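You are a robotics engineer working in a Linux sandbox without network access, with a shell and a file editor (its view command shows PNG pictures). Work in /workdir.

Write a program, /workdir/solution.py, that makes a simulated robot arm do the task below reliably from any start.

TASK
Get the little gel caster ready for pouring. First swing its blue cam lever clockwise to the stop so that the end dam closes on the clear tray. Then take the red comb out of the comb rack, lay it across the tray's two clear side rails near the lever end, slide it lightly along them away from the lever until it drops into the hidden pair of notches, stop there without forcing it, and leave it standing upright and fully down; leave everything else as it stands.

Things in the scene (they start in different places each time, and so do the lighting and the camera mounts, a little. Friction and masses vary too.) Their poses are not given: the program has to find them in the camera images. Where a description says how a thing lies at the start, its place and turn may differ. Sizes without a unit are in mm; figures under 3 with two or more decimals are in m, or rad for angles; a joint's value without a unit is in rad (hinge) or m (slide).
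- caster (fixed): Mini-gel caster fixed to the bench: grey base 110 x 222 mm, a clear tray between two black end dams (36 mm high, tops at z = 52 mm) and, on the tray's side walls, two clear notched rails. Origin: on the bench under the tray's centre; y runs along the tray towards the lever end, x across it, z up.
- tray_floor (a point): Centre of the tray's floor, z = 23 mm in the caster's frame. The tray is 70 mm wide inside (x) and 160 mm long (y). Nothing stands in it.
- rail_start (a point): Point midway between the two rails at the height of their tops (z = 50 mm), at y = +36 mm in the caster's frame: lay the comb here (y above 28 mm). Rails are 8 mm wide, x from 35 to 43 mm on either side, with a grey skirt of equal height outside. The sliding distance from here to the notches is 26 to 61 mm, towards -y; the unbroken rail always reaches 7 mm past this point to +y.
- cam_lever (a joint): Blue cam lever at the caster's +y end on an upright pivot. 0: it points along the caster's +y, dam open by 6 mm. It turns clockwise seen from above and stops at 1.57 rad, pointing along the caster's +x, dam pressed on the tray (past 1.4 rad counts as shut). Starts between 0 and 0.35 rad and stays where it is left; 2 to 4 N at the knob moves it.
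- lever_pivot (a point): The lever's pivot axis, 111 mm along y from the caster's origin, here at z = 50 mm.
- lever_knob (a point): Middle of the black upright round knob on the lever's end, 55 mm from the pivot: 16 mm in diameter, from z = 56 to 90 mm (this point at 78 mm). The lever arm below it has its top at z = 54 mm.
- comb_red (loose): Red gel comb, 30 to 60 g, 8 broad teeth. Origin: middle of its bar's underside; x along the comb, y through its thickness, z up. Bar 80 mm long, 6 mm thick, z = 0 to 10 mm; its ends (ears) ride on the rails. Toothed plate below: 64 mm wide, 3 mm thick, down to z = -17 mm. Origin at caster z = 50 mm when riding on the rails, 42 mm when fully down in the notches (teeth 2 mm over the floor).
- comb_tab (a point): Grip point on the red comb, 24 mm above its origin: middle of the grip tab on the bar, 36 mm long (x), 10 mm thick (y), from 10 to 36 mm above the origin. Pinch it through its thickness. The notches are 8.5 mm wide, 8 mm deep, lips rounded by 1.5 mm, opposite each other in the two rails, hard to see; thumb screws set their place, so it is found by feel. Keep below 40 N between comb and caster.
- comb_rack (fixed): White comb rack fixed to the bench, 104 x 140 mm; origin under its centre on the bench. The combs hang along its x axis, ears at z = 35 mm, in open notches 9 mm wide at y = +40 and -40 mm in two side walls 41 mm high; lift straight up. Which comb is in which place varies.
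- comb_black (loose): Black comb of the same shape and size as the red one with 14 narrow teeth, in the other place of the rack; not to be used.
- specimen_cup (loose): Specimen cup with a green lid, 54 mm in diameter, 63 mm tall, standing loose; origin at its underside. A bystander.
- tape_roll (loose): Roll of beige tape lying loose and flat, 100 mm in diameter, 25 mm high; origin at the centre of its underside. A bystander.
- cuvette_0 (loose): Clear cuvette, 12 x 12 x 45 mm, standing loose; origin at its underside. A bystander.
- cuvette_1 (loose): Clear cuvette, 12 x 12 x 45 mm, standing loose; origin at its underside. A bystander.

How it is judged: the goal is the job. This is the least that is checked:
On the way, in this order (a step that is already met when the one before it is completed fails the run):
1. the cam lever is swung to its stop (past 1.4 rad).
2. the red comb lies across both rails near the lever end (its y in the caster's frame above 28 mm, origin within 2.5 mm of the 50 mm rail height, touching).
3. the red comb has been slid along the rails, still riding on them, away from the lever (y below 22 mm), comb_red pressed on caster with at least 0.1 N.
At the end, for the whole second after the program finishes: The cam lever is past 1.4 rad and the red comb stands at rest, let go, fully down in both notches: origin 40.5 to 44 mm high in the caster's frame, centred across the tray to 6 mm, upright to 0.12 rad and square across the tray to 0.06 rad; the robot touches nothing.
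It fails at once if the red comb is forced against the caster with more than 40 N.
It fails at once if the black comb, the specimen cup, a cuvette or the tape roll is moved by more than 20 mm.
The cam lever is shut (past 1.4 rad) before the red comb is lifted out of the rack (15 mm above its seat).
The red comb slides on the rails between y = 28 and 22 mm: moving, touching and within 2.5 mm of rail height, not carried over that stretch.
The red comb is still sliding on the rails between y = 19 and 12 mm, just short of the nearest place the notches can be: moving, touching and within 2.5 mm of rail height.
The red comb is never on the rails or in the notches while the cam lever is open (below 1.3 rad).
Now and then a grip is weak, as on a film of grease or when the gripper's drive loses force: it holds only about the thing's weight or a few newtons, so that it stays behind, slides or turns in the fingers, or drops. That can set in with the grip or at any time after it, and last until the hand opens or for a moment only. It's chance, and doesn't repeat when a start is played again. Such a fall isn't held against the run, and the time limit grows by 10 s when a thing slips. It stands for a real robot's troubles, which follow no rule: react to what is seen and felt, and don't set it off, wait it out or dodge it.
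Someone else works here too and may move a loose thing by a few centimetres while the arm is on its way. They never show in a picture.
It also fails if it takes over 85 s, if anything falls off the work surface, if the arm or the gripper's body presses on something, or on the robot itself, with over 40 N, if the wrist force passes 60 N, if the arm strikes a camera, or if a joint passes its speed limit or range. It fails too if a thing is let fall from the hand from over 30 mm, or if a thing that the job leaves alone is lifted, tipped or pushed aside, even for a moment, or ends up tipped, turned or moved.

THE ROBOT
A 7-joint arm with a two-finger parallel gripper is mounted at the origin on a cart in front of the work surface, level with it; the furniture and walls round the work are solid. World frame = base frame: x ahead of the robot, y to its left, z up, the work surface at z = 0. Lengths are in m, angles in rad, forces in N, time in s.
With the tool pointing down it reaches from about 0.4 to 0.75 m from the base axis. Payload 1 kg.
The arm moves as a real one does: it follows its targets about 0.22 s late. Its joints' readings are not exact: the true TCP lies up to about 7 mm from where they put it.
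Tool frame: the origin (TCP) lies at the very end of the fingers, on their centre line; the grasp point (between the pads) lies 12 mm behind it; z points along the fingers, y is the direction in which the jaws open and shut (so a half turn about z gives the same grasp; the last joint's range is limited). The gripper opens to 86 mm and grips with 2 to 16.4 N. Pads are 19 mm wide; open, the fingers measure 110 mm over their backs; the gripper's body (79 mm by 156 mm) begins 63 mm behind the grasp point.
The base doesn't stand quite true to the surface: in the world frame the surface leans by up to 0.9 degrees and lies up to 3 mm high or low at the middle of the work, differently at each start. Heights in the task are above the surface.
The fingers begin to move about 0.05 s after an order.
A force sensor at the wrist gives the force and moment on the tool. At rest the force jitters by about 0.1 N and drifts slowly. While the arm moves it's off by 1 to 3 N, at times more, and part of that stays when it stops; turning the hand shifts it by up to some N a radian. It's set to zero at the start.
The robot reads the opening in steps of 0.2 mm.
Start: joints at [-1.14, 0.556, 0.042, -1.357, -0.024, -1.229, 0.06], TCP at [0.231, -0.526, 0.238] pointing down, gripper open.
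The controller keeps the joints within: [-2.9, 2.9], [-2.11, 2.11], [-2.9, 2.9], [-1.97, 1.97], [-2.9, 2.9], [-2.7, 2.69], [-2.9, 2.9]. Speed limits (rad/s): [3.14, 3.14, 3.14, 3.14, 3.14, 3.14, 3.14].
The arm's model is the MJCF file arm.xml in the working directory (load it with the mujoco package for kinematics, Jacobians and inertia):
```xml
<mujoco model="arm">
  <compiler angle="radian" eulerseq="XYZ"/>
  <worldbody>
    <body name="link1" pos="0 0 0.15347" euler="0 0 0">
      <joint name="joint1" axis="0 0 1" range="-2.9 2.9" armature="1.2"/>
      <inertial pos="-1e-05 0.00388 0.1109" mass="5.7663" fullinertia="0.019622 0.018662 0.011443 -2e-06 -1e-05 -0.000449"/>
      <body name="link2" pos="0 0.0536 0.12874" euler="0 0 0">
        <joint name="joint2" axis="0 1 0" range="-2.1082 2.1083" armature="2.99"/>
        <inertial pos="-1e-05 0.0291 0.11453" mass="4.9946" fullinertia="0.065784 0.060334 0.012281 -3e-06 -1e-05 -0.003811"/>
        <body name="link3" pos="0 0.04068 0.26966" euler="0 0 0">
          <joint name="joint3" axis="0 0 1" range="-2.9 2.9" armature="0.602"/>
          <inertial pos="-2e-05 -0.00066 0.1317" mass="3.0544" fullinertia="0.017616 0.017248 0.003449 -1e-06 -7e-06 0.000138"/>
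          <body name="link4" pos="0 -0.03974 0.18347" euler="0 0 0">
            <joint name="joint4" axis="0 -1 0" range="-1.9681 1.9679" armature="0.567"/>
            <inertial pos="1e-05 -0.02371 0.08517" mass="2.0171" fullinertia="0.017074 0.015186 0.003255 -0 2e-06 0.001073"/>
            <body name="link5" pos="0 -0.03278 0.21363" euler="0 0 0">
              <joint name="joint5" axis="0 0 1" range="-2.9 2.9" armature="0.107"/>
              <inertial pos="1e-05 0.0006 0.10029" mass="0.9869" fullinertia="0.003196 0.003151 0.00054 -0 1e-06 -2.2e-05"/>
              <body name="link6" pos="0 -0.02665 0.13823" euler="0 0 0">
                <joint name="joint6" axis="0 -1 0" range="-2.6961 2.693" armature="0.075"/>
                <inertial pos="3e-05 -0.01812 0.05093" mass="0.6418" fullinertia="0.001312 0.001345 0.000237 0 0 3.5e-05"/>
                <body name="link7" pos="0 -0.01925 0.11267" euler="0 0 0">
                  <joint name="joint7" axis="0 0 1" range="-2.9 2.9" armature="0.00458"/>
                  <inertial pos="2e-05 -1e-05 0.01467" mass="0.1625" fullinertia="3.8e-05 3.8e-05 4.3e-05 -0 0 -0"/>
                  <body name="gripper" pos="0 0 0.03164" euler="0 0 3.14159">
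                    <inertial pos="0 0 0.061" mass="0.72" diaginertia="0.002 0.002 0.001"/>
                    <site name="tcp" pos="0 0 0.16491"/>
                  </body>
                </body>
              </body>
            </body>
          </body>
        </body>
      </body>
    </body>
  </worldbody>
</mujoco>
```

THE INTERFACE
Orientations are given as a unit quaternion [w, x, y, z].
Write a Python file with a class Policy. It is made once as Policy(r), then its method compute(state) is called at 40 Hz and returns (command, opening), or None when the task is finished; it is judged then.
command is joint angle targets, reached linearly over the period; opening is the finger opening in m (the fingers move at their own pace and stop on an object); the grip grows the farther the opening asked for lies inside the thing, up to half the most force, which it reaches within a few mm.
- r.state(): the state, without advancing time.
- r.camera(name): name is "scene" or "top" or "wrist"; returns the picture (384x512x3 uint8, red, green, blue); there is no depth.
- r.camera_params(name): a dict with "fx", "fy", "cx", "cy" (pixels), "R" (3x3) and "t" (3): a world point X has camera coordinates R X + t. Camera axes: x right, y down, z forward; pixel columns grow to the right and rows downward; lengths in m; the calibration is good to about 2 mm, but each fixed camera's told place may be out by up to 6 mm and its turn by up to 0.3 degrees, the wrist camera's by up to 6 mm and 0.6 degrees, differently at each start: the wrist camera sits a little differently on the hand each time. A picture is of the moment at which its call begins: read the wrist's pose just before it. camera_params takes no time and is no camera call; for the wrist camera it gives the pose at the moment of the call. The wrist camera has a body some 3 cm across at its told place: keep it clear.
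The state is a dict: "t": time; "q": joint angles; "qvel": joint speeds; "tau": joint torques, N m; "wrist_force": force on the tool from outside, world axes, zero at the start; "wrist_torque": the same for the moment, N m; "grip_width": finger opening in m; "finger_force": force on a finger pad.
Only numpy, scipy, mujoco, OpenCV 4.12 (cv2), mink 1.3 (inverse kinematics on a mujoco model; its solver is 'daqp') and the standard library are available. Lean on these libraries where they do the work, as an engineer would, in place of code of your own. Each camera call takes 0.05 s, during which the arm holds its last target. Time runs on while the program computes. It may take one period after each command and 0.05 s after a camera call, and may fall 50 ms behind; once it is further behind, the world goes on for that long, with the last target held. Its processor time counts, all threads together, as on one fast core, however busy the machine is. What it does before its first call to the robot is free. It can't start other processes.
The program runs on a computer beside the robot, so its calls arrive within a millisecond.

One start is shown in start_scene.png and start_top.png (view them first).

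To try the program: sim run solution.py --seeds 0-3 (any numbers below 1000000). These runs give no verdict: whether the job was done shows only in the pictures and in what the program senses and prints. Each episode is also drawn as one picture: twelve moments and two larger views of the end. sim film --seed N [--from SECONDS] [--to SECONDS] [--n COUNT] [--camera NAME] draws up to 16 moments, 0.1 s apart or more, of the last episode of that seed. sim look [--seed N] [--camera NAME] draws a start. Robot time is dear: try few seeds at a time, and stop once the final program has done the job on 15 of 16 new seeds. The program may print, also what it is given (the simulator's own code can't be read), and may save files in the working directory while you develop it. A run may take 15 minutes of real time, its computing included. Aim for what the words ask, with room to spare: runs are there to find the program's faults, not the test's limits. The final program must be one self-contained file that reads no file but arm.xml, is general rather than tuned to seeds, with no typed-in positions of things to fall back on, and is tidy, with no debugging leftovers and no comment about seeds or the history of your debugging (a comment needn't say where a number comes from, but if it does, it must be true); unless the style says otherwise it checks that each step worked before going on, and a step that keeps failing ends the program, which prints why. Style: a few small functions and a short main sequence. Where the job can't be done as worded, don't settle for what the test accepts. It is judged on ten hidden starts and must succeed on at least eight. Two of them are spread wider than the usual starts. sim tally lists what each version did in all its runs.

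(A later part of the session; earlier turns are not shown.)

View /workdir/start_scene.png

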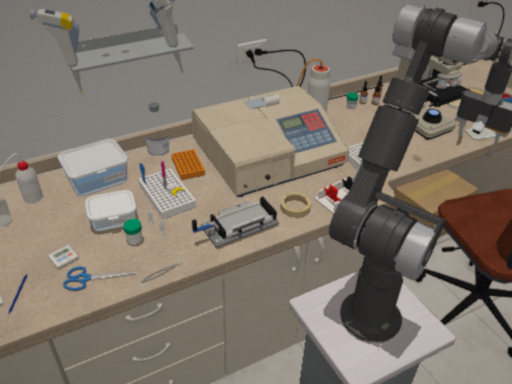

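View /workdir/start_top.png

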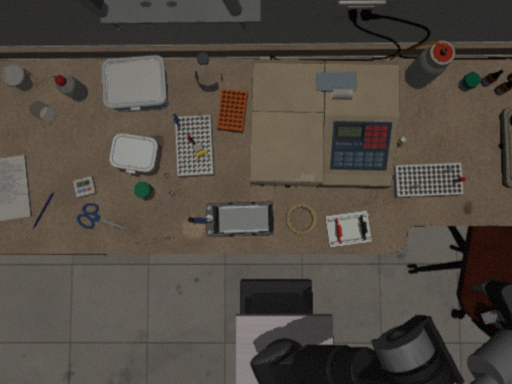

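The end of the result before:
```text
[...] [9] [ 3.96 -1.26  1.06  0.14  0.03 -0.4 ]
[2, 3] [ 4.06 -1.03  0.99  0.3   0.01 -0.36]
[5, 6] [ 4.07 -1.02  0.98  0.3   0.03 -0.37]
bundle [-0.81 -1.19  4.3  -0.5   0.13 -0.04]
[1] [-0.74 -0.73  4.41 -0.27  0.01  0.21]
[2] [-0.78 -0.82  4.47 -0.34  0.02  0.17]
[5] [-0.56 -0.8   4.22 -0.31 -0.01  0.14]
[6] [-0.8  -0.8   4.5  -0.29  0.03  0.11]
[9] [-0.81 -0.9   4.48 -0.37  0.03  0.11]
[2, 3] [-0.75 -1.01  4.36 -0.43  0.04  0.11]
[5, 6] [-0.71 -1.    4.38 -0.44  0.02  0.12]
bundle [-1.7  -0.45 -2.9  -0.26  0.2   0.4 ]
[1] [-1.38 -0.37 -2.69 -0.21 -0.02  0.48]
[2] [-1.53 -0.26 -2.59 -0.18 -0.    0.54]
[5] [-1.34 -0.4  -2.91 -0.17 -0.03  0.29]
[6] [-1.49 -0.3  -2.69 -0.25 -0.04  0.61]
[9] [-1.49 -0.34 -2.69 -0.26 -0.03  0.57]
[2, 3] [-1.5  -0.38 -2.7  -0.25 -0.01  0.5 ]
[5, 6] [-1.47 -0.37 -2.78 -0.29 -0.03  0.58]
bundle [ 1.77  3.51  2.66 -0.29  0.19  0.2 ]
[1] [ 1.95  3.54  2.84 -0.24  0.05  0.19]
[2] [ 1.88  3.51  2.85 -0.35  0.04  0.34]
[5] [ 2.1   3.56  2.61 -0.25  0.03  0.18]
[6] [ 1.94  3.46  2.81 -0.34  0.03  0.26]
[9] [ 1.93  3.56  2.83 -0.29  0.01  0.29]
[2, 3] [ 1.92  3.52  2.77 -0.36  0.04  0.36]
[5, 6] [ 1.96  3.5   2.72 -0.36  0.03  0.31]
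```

```bash
cd /workdir; cat > solution.py <<'E'
"""Shut the gel caster's cam lever, then slide the red comb along the rails into its notches.

The top camera gives rough places. Exact poses come from fitting the outlines of simple convex
models to wrist pictures, after the wrist camera has been calibrated on the finger pads.
Motions are generators that yield one (joint targets, opening) command per period.
Poses are 4x4 matrices; models are written in mm, everything else is in m, rad, N and s.
"""
import itertools

import cv2
import mink
import mujoco
import numpy as np
from scipy.optimize import least_squares
from scipy.spatial.transform import Rotation

cv2.setNumThreads(1)

MM = 1e-3
DT = 0.025
LEVER_STOP = 1.57
RAIL_Z, NOTCH_Z, RACK_Z = 50 * MM, 42 * MM, 35 * MM    # heights of the comb's origin
LAY_Y, LAST_Y = 36 * MM, -31 * MM                      # the slide's start and its farthest end
TIP_Z = 11 * MM                                        # fingertips above the comb's origin
CARRY_Z = 100 * MM                                     # the teeth clear the other comb's tab


class Failed(Exception):
    """A step did not work."""


# ---------------------------------------------------------------- geometry and models

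def pose(x=0.0, y=0.0, z=0.0, rx=0.0, ry=0.0, rz=0.0):
    T = np.eye(4)
    T[:3, :3] = cv2.Rodrigues(np.array([rx, ry, rz], float))[0]
    T[:3, 3] = x, y, z
    return T


def coords(T):
    """The inverse of pose(): position and rotation vector."""
    return np.r_[T[:3, 3], Rotation.from_matrix(T[:3, :3]).as_rotvec()]


def between(frame, T):
    """T as seen from frame."""
    return np.linalg.inv(frame) @ T


def heading(T):
    return np.arctan2(T[1, 0], T[0, 0])


def outward(T):
    """Of a comb's two equivalent poses, the one whose x points away from the robot."""
    return T if T[0, 0] > 0 else T @ pose(rz=np.pi)


DOWN = pose(rx=np.pi)    # turns a z-up frame into a tool frame that points down


def box(x0, x1, y0, y1, z0, z1, bevel=0.0):
    corners = np.array(list(itertools.product((x0, x1), (y0, y1), (z0, z1))), float)
    if bevel:
        inward = np.sign(corners.mean(0) - corners) * bevel
        corners = np.vstack([corners + inward * (1 - axis) for axis in np.eye(3)])
    return corners * MM


def peg(x, y, radius, z0, z1):
    angles = np.linspace(0, 2 * np.pi, 12, endpoint=False)
    return MM * np.array([(x + radius * np.cos(a), y + radius * np.sin(a), z)
                          for a in angles for z in (z0, z1)])


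def placed(T, parts):
    return [(tone, points @ T[:3, :3].T + T[:3, 3]) for tone, points in parts]


# A model is a list of convex parts (tone, corners), back to front. A part is higher in its tone
# than its surroundings; one without a tone only hides others. Sizes that the task does not give
# were measured in wrist pictures.
TONES = {
    'black': lambda r, g, b: -(r + g + b) / 3,
    'grey': lambda r, g, b: 600 * (b - r) / (r + g + b + 20),
    'red': lambda r, g, b: r - 1.3 * g,
    'blue': lambda r, g, b: b - 1.2 * r,
    'amber': lambda r, g, b: g - 1.5 * b,
}
BASE = [('grey', box(-54.8, 54.8, -96, 125.5, 8, 16, 1.5)),
        ('black', box(-43.7, 43.7, -92.5, -81.5, 17.4, 52, 1))]
DAM = [('black', box(-43.7, 43.7, 78.5, 92.4, 17.4, 52, 1))]
RAILS = [(None, box(-47, -35, -80, 80, 23, 50)), (None, box(35, 47, -80, 80, 23, 50))]
LEVER = [('blue', box(-6.7, 6.7, -7, 60, 49, 54, 1)), ('black', peg(0, 55, 8, 56, 88))]
PIVOT = pose(y=111.5 * MM)
COMB = [('red', box(-32, 32, -1.5, 1.5, -17, 0)), ('red', box(-40, 40, -3, 3, 0, 10, 0.5)),
        ('red', box(-18, 18, -5, 5, 9, 36, 1))]


def caster_model(angle, gap):
    return BASE + placed(pose(y=gap), DAM) + RAILS + placed(PIVOT @ pose(rz=-angle), LEVER)


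def pad_model(opening):
    half = opening / 2 / MM
    return [('amber', box(-8.8, 8.8, side * (half - 0.1), side * (half + 3), -25.7, 0))
            for side in (-1, 1)]


def finger_model(opening):
    half, parts = opening / 2 / MM, []
    for side in (-1, 1):
        parts.append((None, box(-9.5, 9.5, side * half, side * (half + 7), -26, 1)))
        parts.append((None, np.vstack([box(-9.5, 9.5, side * (half + 3), side * (half + 8), -26, -20),
                                       box(-13, 13, side * (half + 6), side * (half + 20), -70, -45)])))
    return parts


# Plan views for the top camera: rectangles (x0, x1, y0, y1) in mm with rough colours.
BENCH, GREY, WHITE = (120, 100, 80), (75, 75, 78), (140, 140, 145)
BLACK, BLUE, RED = (20, 20, 20), (15, 40, 95), (110, 20, 20)
CASTER_PLAN = [((-64, 64, -114, 132), BENCH), ((-25, 45, 120, 170), BENCH),
               ((-55, 55, -98, 124), GREY), ((-40, 40, -80, 82), WHITE),
               ((-45, 45, -94, -80), BLACK), ((-45, 45, 84, 98), BLACK), ((-3, 13, 118, 156), BLUE)]
RACK_PLAN = [((-60, 60, -78, 78), BENCH), ((-52, 52, -70, 70), WHITE),
             ((-40, 40, 34, 46), RED), ((-40, 40, -46, -34), BLACK)]


# ---------------------------------------------------------------- vision

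class View:
    """A picture with its camera's pose; for the wrist also the hand's pose and its fingers."""

    def __init__(self, image, params):
        self.image = image.astype(np.float32)
        self.focal = np.array([params['fx'], params['fy']])
        self.centre = np.array([params['cx'], params['cy']])
        self.camera = np.eye(4)
        self.camera[:3, :3] = np.transpose(params['R'])
        self.camera[:3, 3] = -self.camera[:3, :3] @ params['t']
        self.hand, self.opening, self.fingers, self.tones = None, None, [], {}

    def project(self, points):
        local = (points - self.camera[:3, 3]) @ self.camera[:3, :3]
        return local[..., :2] / local[..., 2:] * self.focal + self.centre

    def on_plane(self, pixels, z):
        rays = np.c_[(pixels - self.centre) / self.focal, np.ones(len(pixels))] @ self.camera[:3, :3].T
        return self.camera[:3, 3] + rays * (z - self.camera[2, 3]) / rays[:, 2:]

    def sample(self, tone, pixels):
        if tone not in self.tones:
            self.tones[tone] = TONES[tone](*cv2.split(self.image))
        return cv2.remap(self.tones[tone], pixels.astype(np.float32), None, cv2.INTER_LINEAR,
                         borderMode=cv2.BORDER_REPLICATE)


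def match_plan(view, plan, cell=6 * MM):
    """Rough pose of a thing anywhere on the bench, by template matching in the rectified picture."""
    def shades(rgb):
        r, g, b = cv2.split(rgb)
        total = r + g + b + 40
        return cv2.merge([0.25 * np.log(total), (r - b) / total, (r - g) / total])

    xs, ys = np.arange(0.15, 0.9, cell), np.arange(-0.7, 0.7, cell)
    grid = np.stack(np.broadcast_arrays(xs[:, None], ys[None], 0.04), -1)
    bench = shades(cv2.remap(cv2.GaussianBlur(view.image, (0, 0), 0.8),
                             view.project(grid).astype(np.float32), None, cv2.INTER_LINEAR))
    n = int(np.abs([edges for edges, _ in plan]).max() * MM / cell) + 1
    offsets = (np.moveaxis(np.indices((2 * n + 1,) * 2), 0, -1) - n) * cell / MM
    found = []
    for yaw in np.radians(np.arange(-180, 180, 6)):
        u, v = np.moveaxis(offsets @ pose(rz=yaw)[:2, :2], -1, 0)
        template = np.zeros(u.shape + (3,), np.float32)
        for (x0, x1, y0, y1), colour in plan:
            template[(x0 <= u) & (u <= x1) & (y0 <= v) & (v <= y1)] = colour
        drawn, template = template.any(2), shades(template)
        template[~drawn] = template[drawn].mean(0)
        _, score, _, (j, i) = cv2.minMaxLoc(cv2.matchTemplate(bench, template, cv2.TM_CCOEFF_NORMED))
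        found.append((score, xs[i + n], ys[j + n], yaw))
    _, x, y, yaw = max(found)
    return pose(x, y, rz=yaw)


def rough_caster(view):
    """The caster looks much alike from both ends, so the blue lever decides which is which."""
    def blueness(T):
        spots = T[:2, 3] + np.mgrid[-10:30:2, 125:160:2].reshape(2, -1).T * MM @ T[:2, :2].T
        pixels = view.project(np.c_[spots, np.full(len(spots), 0.054)])
        return np.percentile(view.sample('blue', pixels[None]), 92)

    match = match_plan(view, CASTER_PLAN)
    return max(match, match @ pose(rz=np.pi), key=blueness)


def outline(corners):
    """Convex hull of projected corners: indices, edge vectors, edge lengths, outward normals."""
    hull = cv2.convexHull(corners.astype(np.float32), returnPoints=False).ravel()
    edges = np.roll(corners[hull], -1, 0) - corners[hull]
    lengths = np.linalg.norm(edges, axis=1) + 1e-9
    return hull, edges, lengths, edges[:, ::-1] * [1, -1] / lengths[:, None]


def find_edges(view, parts, hiders, reach):
    """Look across the model's visible outline, up to reach pixels, for a fall in each part's tone.

    Returns per sample: its weights on the model's corners, its normal, the edge's pixel and
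    whether there was an edge at all.
    """
    count = sum(len(points) for _, points in parts)
    parts = parts + hiders
    corners = [view.project(points) for _, points in parts]
    outlines = [outline(c) for c in corners]
    starts = np.cumsum([0] + [len(c) for c in corners])
    across = np.arange(-reach - 1, reach + 1.1, 0.5)
    samples = []
    for k, (tone, _) in enumerate(parts):
        if tone is None:
            continue
        hull, edges, lengths, normals = outlines[k]
        ends = np.r_[0, np.cumsum(lengths)]
        along = np.arange(0, ends[-1] - 0.1, 3.0)
        edge = np.searchsorted(ends, along, 'right') - 1
        share = (along - ends[edge]) / lengths[edge]
        pixels = corners[k][hull[edge]] + share[:, None] * edges[edge]
        seen = np.all((pixels > 3) & (pixels < np.array(view.image.shape[1::-1]) - 4), 1)
        for m, (other, _) in enumerate(parts):
            if m > k or (m < k and other == tone):
                rim, facing = corners[m][outlines[m][0]], outlines[m][3]
                seen &= (pixels @ facing.T - (rim * facing).sum(1)).max(1) > 1.5
        if not seen.any():
            continue
        edge, share, pixels, normal = edge[seen], share[seen], pixels[seen], normals[edge[seen]]
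        profile = view.sample(tone, pixels[:, None] + across[:, None] * normal[:, None])
        fall, offset = np.clip(profile[:, :-4] - profile[:, 4:], 0, None), across[2:-2]
        best = np.argmax(np.sqrt(fall) * np.exp(-0.5 * (offset / reach) ** 2), 1)
        peak = fall ** 2 * (abs(offset - offset[best, None]) <= 1.5) + 1e-9
        rows, weights = np.arange(len(edge)), np.zeros((len(edge), count))
        weights[rows, starts[k] + hull[edge]] = 1 - share
        weights[rows, starts[k] + np.roll(hull, -1)[edge]] = share
        shift = (peak @ offset / peak.sum(1))[:, None]
        samples.append((weights, normal, pixels + shift * normal, fall[rows, best] > 12))
    if not samples:
        raise Failed('the thing is out of sight')
    return [np.concatenate(column) for column in zip(*samples)]


def fit(view, model, spread, reaches, hiders=()):
    """Find x, expected to be 0 +- spread, for which model(x) matches the picture's edges.

    Returns x and the share of the outline that lies on an edge.
    """
    spread, scaled = np.array(spread), np.zeros(len(spread))
    for reach in reaches:
        weights, normals, targets, found = find_edges(view, model(scaled * spread), list(hiders), reach)

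        def misses(scaled):
            corners = view.project(np.vstack([points for _, points in model(scaled * spread)]))
            return ((weights @ corners - targets) * normals).sum(1)

        def residuals(scaled):
            soft = reach / 4
            return np.r_[found * soft * np.arcsinh(misses(scaled) / soft) * trust, scaled]

        trust = 1 / np.hypot(1, misses(scaled) / (reach / 2))
        scaled = least_squares(residuals, scaled, max_nfev=6, ftol=1e-3).x
    return scaled * spread, np.mean(found & (abs(misses(scaled)) < 1.2))


def fit_caster(view, guess, angle, hiders=(), rough=False):
    """The caster's pose and the lever's angle."""
    gap = 6 * MM * np.cos(angle)
    spread = [0.01, 0.01, 0.004, 0.008, 0.008, 0.06] if rough else [0.002] * 3 + [0.003] * 3
    x, match = fit(view, lambda x: placed(guess @ pose(*x[:6]), caster_model(angle + x[6], gap + x[7])),
                   spread + [0.2, 0.001], (18, 14, 10, 6, 3, 3) if rough else (8, 4, 3),
                   view.fingers + list(hiders))
    if match < 0.6:
        raise Failed(f'the caster was not recognised (match {match:.2f})')
    return guess @ pose(*x[:6]), angle + x[6]


def fit_comb(view, guess, spread, reaches=(10, 6, 3, 3)):
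    """The comb's pose and how well it matches; spread is in the comb's own frame."""
    x, match = fit(view, lambda x: placed(guess @ pose(*x), COMB), spread, reaches, view.fingers)
    return guess @ pose(*x), match


def red_blob(view, near):
    """Pixels of the sizeable red patch closest to a point."""
    r, g, b = cv2.split(view.image)
    red = (r > 2.2 * g) & (r > 2.2 * b) & (r > 35) & (g < 1.4 * b + 6)
    count, labels, stats, centres = cv2.connectedComponentsWithStats(red.astype(np.uint8))
    scale = view.focal[0] / np.linalg.norm(near - view.camera[:3, 3])
    blobs = [k for k in range(1, count) if 2e-4 < stats[k, cv2.CC_STAT_AREA] / scale ** 2 < 6e-3]
    if not blobs:
        raise Failed('the red comb is not to be seen')
    nearest = min(blobs, key=lambda k: np.linalg.norm(centres[k] - view.project(near)))
    return np.argwhere(labels == nearest)[:, ::-1].astype(float)


def find_comb(view, guess):
    """Pose of the upright comb, which may be some way from the guess."""
    spots = view.on_plane(red_blob(view, guess[:3, 3]), guess[2, 3] + 0.01)[:, :2]
    axis = np.linalg.eigh(np.cov(spots.T))[1][:, 1]
    ends = np.percentile((spots - spots.mean(0)) @ axis, [0.5, 99.5])
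    middle = spots.mean(0) + axis * ends.mean()
    start = outward(pose(*middle, guess[2, 3], rz=np.arctan2(axis[1], axis[0])))
    comb, match = fit_comb(view, start, [0.01, 0.01, 0.004, 0.05, 0.02, 0.1])
    if match < 0.6:
        raise Failed(f'the red comb was not recognised (match {match:.2f})')
    return comb


# ---------------------------------------------------------------- the robot

class Robot:
    """Cartesian moves, forces and pictures."""

    def __init__(self, r):
        self.model = mujoco.MjModel.from_xml_path('arm.xml')
        self.sensed, self.ordered = mink.Configuration(self.model), mink.Configuration(self.model)
        self.reach = mink.FrameTask('tcp', 'site', position_cost=1.0, orientation_cost=0.5)
        self.posture = mink.PostureTask(self.model, cost=[1e-4, 1e-4, 1e-2, 1e-4, 1e-2, 1e-4, 1e-4])
        self.limits = [mink.ConfigurationLimit(self.model, min_distance_from_limits=0.02),
                       mink.VelocityLimit(self.model, {f'joint{k}': 1.1 for k in range(1, 8)})]
        self.r = r
        self.ordered.update(r.state()['q'])
        self.posture.set_target_from_configuration(self.ordered)
        self.target, self.opening = self.hand(), 0.085
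        self.mount_error = np.eye(4)    # the wrist camera's true pose from its told one, in the tool frame

    def hand(self):
        self.sensed.update(self.r.state()['q'])
        return self.sensed.get_transform_frame_to_world('tcp', 'site').as_matrix()

    def force(self):
        return np.array(self.r.state()['wrist_force'])

    def width(self):
        return self.r.state()['grip_width']

    def command(self, target):
        self.target = target
        self.reach.set_target(mink.SE3.from_matrix(target))
        for _ in range(2):
            speeds = mink.solve_ik(self.ordered, [self.reach, self.posture], DT, 'daqp',
                                   damping=1e-6, limits=self.limits)
            self.ordered.integrate_inplace(speeds, DT)
        return self.ordered.q.copy(), self.opening

    def follow(self, path, duration, stop=None, ease=True):
        """Follow path(0..1). Returns whether stop() ended it; the hand then stays where it is."""
        for u in np.linspace(0, 1, int(duration / DT) + 2)[1:]:
            if stop and stop():
                yield self.command(self.hand())
                return True
            yield self.command(path(u * u * (3 - 2 * u) if ease else u))
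        return False

    def move(self, goal, speed=0.25, stop=None, ease=True):
        """Move in a straight line at a mean speed."""
        start = self.target
        step = coords(between(start, goal))
        duration = max(np.linalg.norm(step[:3]) / speed, np.linalg.norm(step[3:]) / 1.0, 0.35 * ease)
        return (yield from self.follow(lambda u: start @ pose(*(u * step)), duration, stop, ease))

    def wait(self, duration, stop=None):
        return (yield from self.move(self.target, stop=stop) if duration is None
                else self.follow(lambda u: self.target, duration, stop))

    def settle(self, within=0.7 * MM):
        for _ in range(int(1.2 / DT)):
            if np.linalg.norm((self.hand() - self.target)[:3, 3]) < within:
                return
            yield self.command(self.target)

    def mean_force(self):
        readings = []
        for _ in range(5):
            yield self.command(self.target)
            readings.append(self.force())
        return np.mean(readings, 0)

    def look(self, name='wrist'):
        hand, opening, params = self.hand(), self.width(), self.r.camera_params(name)
        view = View(self.r.camera(name), params)
        if name == 'wrist':
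            view.camera = hand @ self.mount_error @ between(hand, view.camera)
            view.hand, view.opening, view.fingers = hand, opening, placed(hand, finger_model(opening))
        return view

    def calibrate_camera(self):
        """Correct the wrist camera's told pose so that the pads are seen where they are."""
        view = self.look()
        lens, pads = pose(*between(view.hand, view.camera)[:3, 3]), pad_model(view.opening)

        def error(x):
            return lens @ pose(*x) @ np.linalg.inv(lens)

        x, match = fit(view, lambda x: placed(view.hand @ np.linalg.inv(error(x)), pads),
                       [0.004] * 3 + [0.004] * 3, (16, 10, 6, 3, 3))
        if match < 0.6:
            raise Failed(f'the finger pads were not recognised (match {match:.2f})')
        self.mount_error = error(x) @ self.mount_error


# ---------------------------------------------------------------- the steps

def raised(T, height):
    return pose(z=height) @ T


def grasp(comb):
    """The hand's pose for pinching the upright comb's tab."""
    return comb @ pose(z=TIP_Z) @ DOWN


def pushed(robot, rest, direction, limit):
    """A stop condition: the force along a direction has risen by limit since the rest reading."""
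    return lambda: (robot.force() - rest) @ direction > limit


def survey_caster(robot, caster):
    yield from robot.move(caster @ pose(y=0.04, z=0.18) @ DOWN, speed=0.3)
    yield from robot.settle(1.5 * MM)
    robot.calibrate_camera()
    return fit_caster(robot.look(), caster, 0.17, rough=True)


def shut_lever(robot, caster, angle):
    """Straddle the knob and push it round until the stop is felt. Returns the caster and the angle."""
    def at_knob(angle, z=0.066):
        return caster @ PIVOT @ pose(rz=np.pi / 2 - angle) @ pose(x=0.055, z=z) @ DOWN

    robot.opening = 0.034
    yield from robot.move(at_knob(angle, 0.11))
    yield from robot.settle(2 * MM)
    rest = yield from robot.mean_force()
    if (yield from robot.move(at_knob(angle), 0.06, pushed(robot, rest, caster[:3, 2], 8))):
        raise Failed('the fingers landed on the lever')
    robot.opening = 0.019
    yield from robot.settle(1.5 * MM)
    near = LEVER_STOP - 0.08
    yield from robot.follow(lambda u: at_knob(angle + u * (near - angle)), 0.5 + 1.3 * abs(near - angle),
                            lambda: np.linalg.norm(robot.force() - rest) > 20)
    yield from robot.wait(0.25)
    rest = yield from robot.mean_force()
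    yield from robot.follow(lambda u: at_knob(near + 0.22 * u), 1.5,
                            pushed(robot, rest, caster[:3, 1], 5), ease=False)
    robot.opening = 0.034
    yield from robot.move(at_knob(LEVER_STOP))
    yield from robot.move(at_knob(LEVER_STOP, 0.12), 0.12)
    yield from robot.move(caster @ pose(0.01, 0.04, 0.15) @ DOWN)
    yield from robot.settle(1.5 * MM)
    return fit_caster(robot.look(), caster, LEVER_STOP)


def pick_comb(robot, guess):
    """Take the upright comb and lift it to carrying height. Returns its pose in the hand."""
    robot.opening = 0.036
    yield from robot.move(raised(grasp(guess), 0.075))
    yield from robot.settle(1.5 * MM)
    comb = find_comb(robot.look(), guess)
    yield from robot.move(raised(grasp(comb), 0.04))
    yield from robot.settle(1.5 * MM)
    comb = find_comb(robot.look(), comb)
    level = pose(*comb[:3, 3], rz=heading(comb))
    rest = yield from robot.mean_force()
    if (yield from robot.move(grasp(level), 0.05, pushed(robot, rest, level[:3, 2], 6))):
        raise Failed('the fingers landed on something beside the comb')
    yield from robot.settle()
    robot.opening = 0.0
    yield from robot.wait(0.5)
    held = between(robot.hand(), comb)
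    held = pose(x=held[0, 3], z=held[2, 3]) @ DOWN
    yield from robot.move(raised(robot.target, CARRY_Z - comb[2, 3]), 0.09)
    return held


def comb_in_hand(robot, view, held):
    """Measure how the comb sits in the closed fingers now."""
    if view.opening < 8 * MM:
        raise Failed('the comb is not in the hand')
    comb, match = fit_comb(view, view.hand @ held, [0.004, 0.0004, 0.006, 0.005, 0.05, 0.005])
    if match < 0.5:
        raise Failed(f'the comb was not recognised in the hand (match {match:.2f})')
    return between(view.hand, comb)


def lay_comb(robot, caster, held):
    """Set the comb across the rails near the lever end. Returns the caster's refined pose."""
    def holding(z):
        return caster @ pose(y=LAY_Y, z=z) @ np.linalg.inv(held)

    held = comb_in_hand(robot, robot.look(), held)
    yield from robot.move(holding(CARRY_Z))
    yield from robot.move(holding(RAIL_Z + 0.023), 0.06)
    yield from robot.settle()
    view = robot.look()
    held = comb_in_hand(robot, view, held)
    caster, _ = fit_caster(view, caster, LEVER_STOP, [(None, p) for _, p in placed(view.hand @ held, COMB)])
    yield from robot.move(holding(RAIL_Z + 0.021))
    rest = yield from robot.mean_force()
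    if (yield from robot.move(holding(RAIL_Z + 0.003), 0.025, pushed(robot, rest, caster[:3, 2], 4))):
        raise Failed('the comb met something above the rails')
    yield from robot.move(holding(RAIL_Z - 0.004), 0.005, pushed(robot, rest, caster[:3, 2], 2), ease=False)
    return caster


def slide_comb(robot, caster):
    """Push the comb along between slightly parted fingers, so that it rides on the rails under
    its own weight and is free to drop. Returns its pose in the caster's frame once it has."""
    def track(comb):
        view = robot.look()
        guess = pose(comb[0, 3], between(caster, view.hand)[1, 3], comb[2, 3])
        return between(caster, fit_comb(view, caster @ guess, [0.002, 0.001, 0.006, 0.02, 0.02, 0.02],
                                        (9, 3))[0])

    robot.opening = robot.width() + 1.0 * MM
    yield from robot.wait(0.3)
    comb = track(track(pose(z=RAIL_Z)))
    if abs(comb[2, 3] - RAIL_Z) > 3 * MM:
        raise Failed('the comb does not rest on the rails')
    riding, (x, y, z) = comb[2, 3], between(caster, robot.target)[:3, 3]
    rest = yield from robot.mean_force()
    while y > LAST_Y:
        y -= 0.9 * MM
        blocked = yield from robot.follow(lambda u, a=y: caster @ pose(x, a + (1 - u) * 0.9 * MM, z) @ DOWN, 0.06,
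                                          pushed(robot, rest, caster[:3, 1], 4), ease=False)
        comb = track(comb)
        if blocked or comb[2, 3] < riding - 4 * MM:
            yield robot.command(robot.hand())
            yield from robot.wait(0.4)
            return track(comb)
    raise Failed('the comb found no notches')


def release_comb(robot, caster, comb):
    """Let go, back off and return the comb's pose in the caster's frame."""
    robot.opening = 0.04
    yield from robot.wait(0.4)
    yield from robot.move(caster @ pose(0, comb[1, 3], 0.1) @ DOWN, 0.08)
    yield from robot.settle()
    view = robot.look()
    comb = find_comb(view, caster @ comb)
    caster, _ = fit_caster(view, caster, LEVER_STOP, [(None, p) for _, p in placed(comb, COMB)])
    return between(caster, comb)


def prepare_caster(robot):
    top = robot.look('top')
    caster, rack = rough_caster(top), match_plan(top, RACK_PLAN)
    caster, angle = yield from survey_caster(robot, caster)
    caster, angle = yield from shut_lever(robot, caster, angle)
    held = yield from pick_comb(robot, outward(rack @ pose(y=0.04, z=RACK_Z)))
    caster = yield from lay_comb(robot, caster, held)
    comb = yield from slide_comb(robot, caster)
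    comb = yield from release_comb(robot, caster, comb)
    print('final', coords(comb), angle)


class Policy:
    def __init__(self, r):
        self.commands = prepare_caster(Robot(r))

    def compute(self, state):
        try:
            return next(self.commands, None)
        except Failed as why:
            print(f'Stopped: {why}.')
            return None
E
cat > hook.py <<'E'

# ---- dev hooks
import pickle, time, os, traceback
np.set_printoptions(precision=4,suppress=True,linewidth=170)
_FITS=[];_LOG=[];_EV=[];_R=[]
_fit=fit
def fit(view,model,spread,reaches,hiders=()):
    x,m=_fit(view,model,spread,reaches,hiders)
    _FITS.append(dict(t=_R[0].r.state()['t'],im=getattr(view,'raw',None),camera=view.camera,focal=view.focal,centre=view.centre,hand=view.hand,opening=view.opening,parts=model(x),start=model(0*x),hiders=list(hiders),x=x,m=m,reaches=reaches))
    return x,m
_vi=View.__init__
def _v(s,image,params): _vi(s,image,params); s.raw=image
View.__init__=_v
def _wrap(name):
    f=globals()[name]
    def g(*a,**k):
        t0=_R[0].r.state()['t']
        try: out=yield from f(*a,**k)
        except Failed as e:
            print(f'{name} {t0:.1f}-{_R[0].r.state()["t"]:.1f} FAILED {e}'); raise
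        o=out if isinstance(out,tuple) else (out,)
        print(f'{name} {t0:.1f}-{_R[0].r.state()["t"]:.1f}',*[np.round(coords(x)*1e3,1) if getattr(x,'shape',None)==(4,4) else x for x in o]); _EV.append((name,t0,_R[0].r.state()['t'],out))
        return out
    globals()[name]=g
for _n in 'survey_caster shut_lever pick_comb lay_comb slide_comb release_comb stand_up locate_comb seat_comb'.split():
    if _n in globals(): _wrap(_n)
_ri=Robot.__init__
def _r(s,r): _ri(s,r); _R.append(s)
Robot.__init__=_r
_c=Policy.compute
def _cc(s,st):
    try: out=_c(s,st)
    except Exception: traceback.print_exc(); print(traceback.format_exc()); out=None
    R=_R[0]
    if out is not None and '_TAMPER' in globals(): out=_TAMPER(R,st,out)
    _LOG.append(np.r_[st['t'],R.target[:3,3],R.hand()[:3,3],st['wrist_force'],st['grip_width'],st['finger_force'],R.opening,st['q']])
    if out is None:
        n=f'd/run_{int(time.time()*10)%1000000}.pkl'; print(n,'min match',np.round(sorted(f['m'] for f in _FITS)[:3],2)); pickle.dump((_FITS,np.array(_LOG),_EV),open(n,'wb'))
    return out
Policy.compute=_cc
E
cat > show.py <<'E'
import sys,pickle,numpy as np,cv2
import solution as S
def view(f):
    v=S.View(f['im'],dict(fx=f['focal'][0],fy=f['focal'][1],cx=f['centre'][0],cy=f['centre'][1],R=np.eye(3),t=np.zeros(3)));v.camera=f['camera'];v.hand=f['hand'];v.opening=f['opening']
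    if v.hand is not None: v.fingers=S.placed(v.hand,S.finger_model(v.opening))
    return v
def draw(f,sz=500):
    v=view(f);P=np.vstack([v.project(p) for n,p in f['parts']]);lo,hi=np.clip(P.min(0),0,[512,384]),np.clip(P.max(0),0,[512,384]);c=(lo+hi)/2;k=sz/(max(hi-lo)+40)
    M=np.array([[k,0,sz/2-k*c[0]],[0,k,sz/2-k*c[1]]]);im=cv2.warpAffine((255*(v.image[...,::-1]/255)**.7).astype('u1'),M,(sz,sz),flags=cv2.INTER_CUBIC)
    for n,p in f['parts']+f['hiders']:
        cv2.polylines(im,[cv2.convexHull(((v.project(p)*k+M[:,2])*16).astype(np.int32))],True,(0,255,0) if n else (255,128,0),1,cv2.LINE_AA,4)
    cv2.putText(im,f"t{f['t']:.1f} m{f['m']:.2f}",(5,20),0,.7,(0,255,255),2);return im
def sheet(fs,cols=4):
    ims=[draw(f) for f in fs];ims+=[0*ims[0]]*(-len(ims)%cols)
    cv2.imwrite('m.png',np.vstack([np.hstack(ims[i:i+cols]) for i in range(0,len(ims),cols)]))
if __name__=='__main__':
    F,L,E=pickle.load(open(sys.argv[1],'rb'));print(len(F));sheet([F[i] for i in eval(sys.argv[2]) if i<len(F)])
E
cat solution.py hook.py > dev.py; sim run dev.py --seeds 1
```

```text
seed 1: ran (19.21 s, 0.26 s of it while the program computed)
  peaks (forces smoothed over 0.04 s; joint_speed as a share of its limit): {'wrist_N': 8.03, 'joint_speed': 0.68}
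  printed:
    survey_caster 0.3-3.5 [441.9 209.8   1.7   2.4   4.  185.4] 0.11107209366228998
    shut_lever 3.5-12.2 [441.8 209.6   1.5   3.2   5.5 185.2] 1.5645013335136737
    pick_comb 12.2-17.9 [  -0.1    0.    11.1 3141.6    0.     0. ]
    lay_comb 17.9-17.9 FAILED the comb is not in the hand
    Stopped: the comb is not in the hand.
    d/run_150100.pkl min match [0.66 0.89 0.92]
seed 1 drawn, picture: /workdir/pics/film_7_1.png
1 run
```

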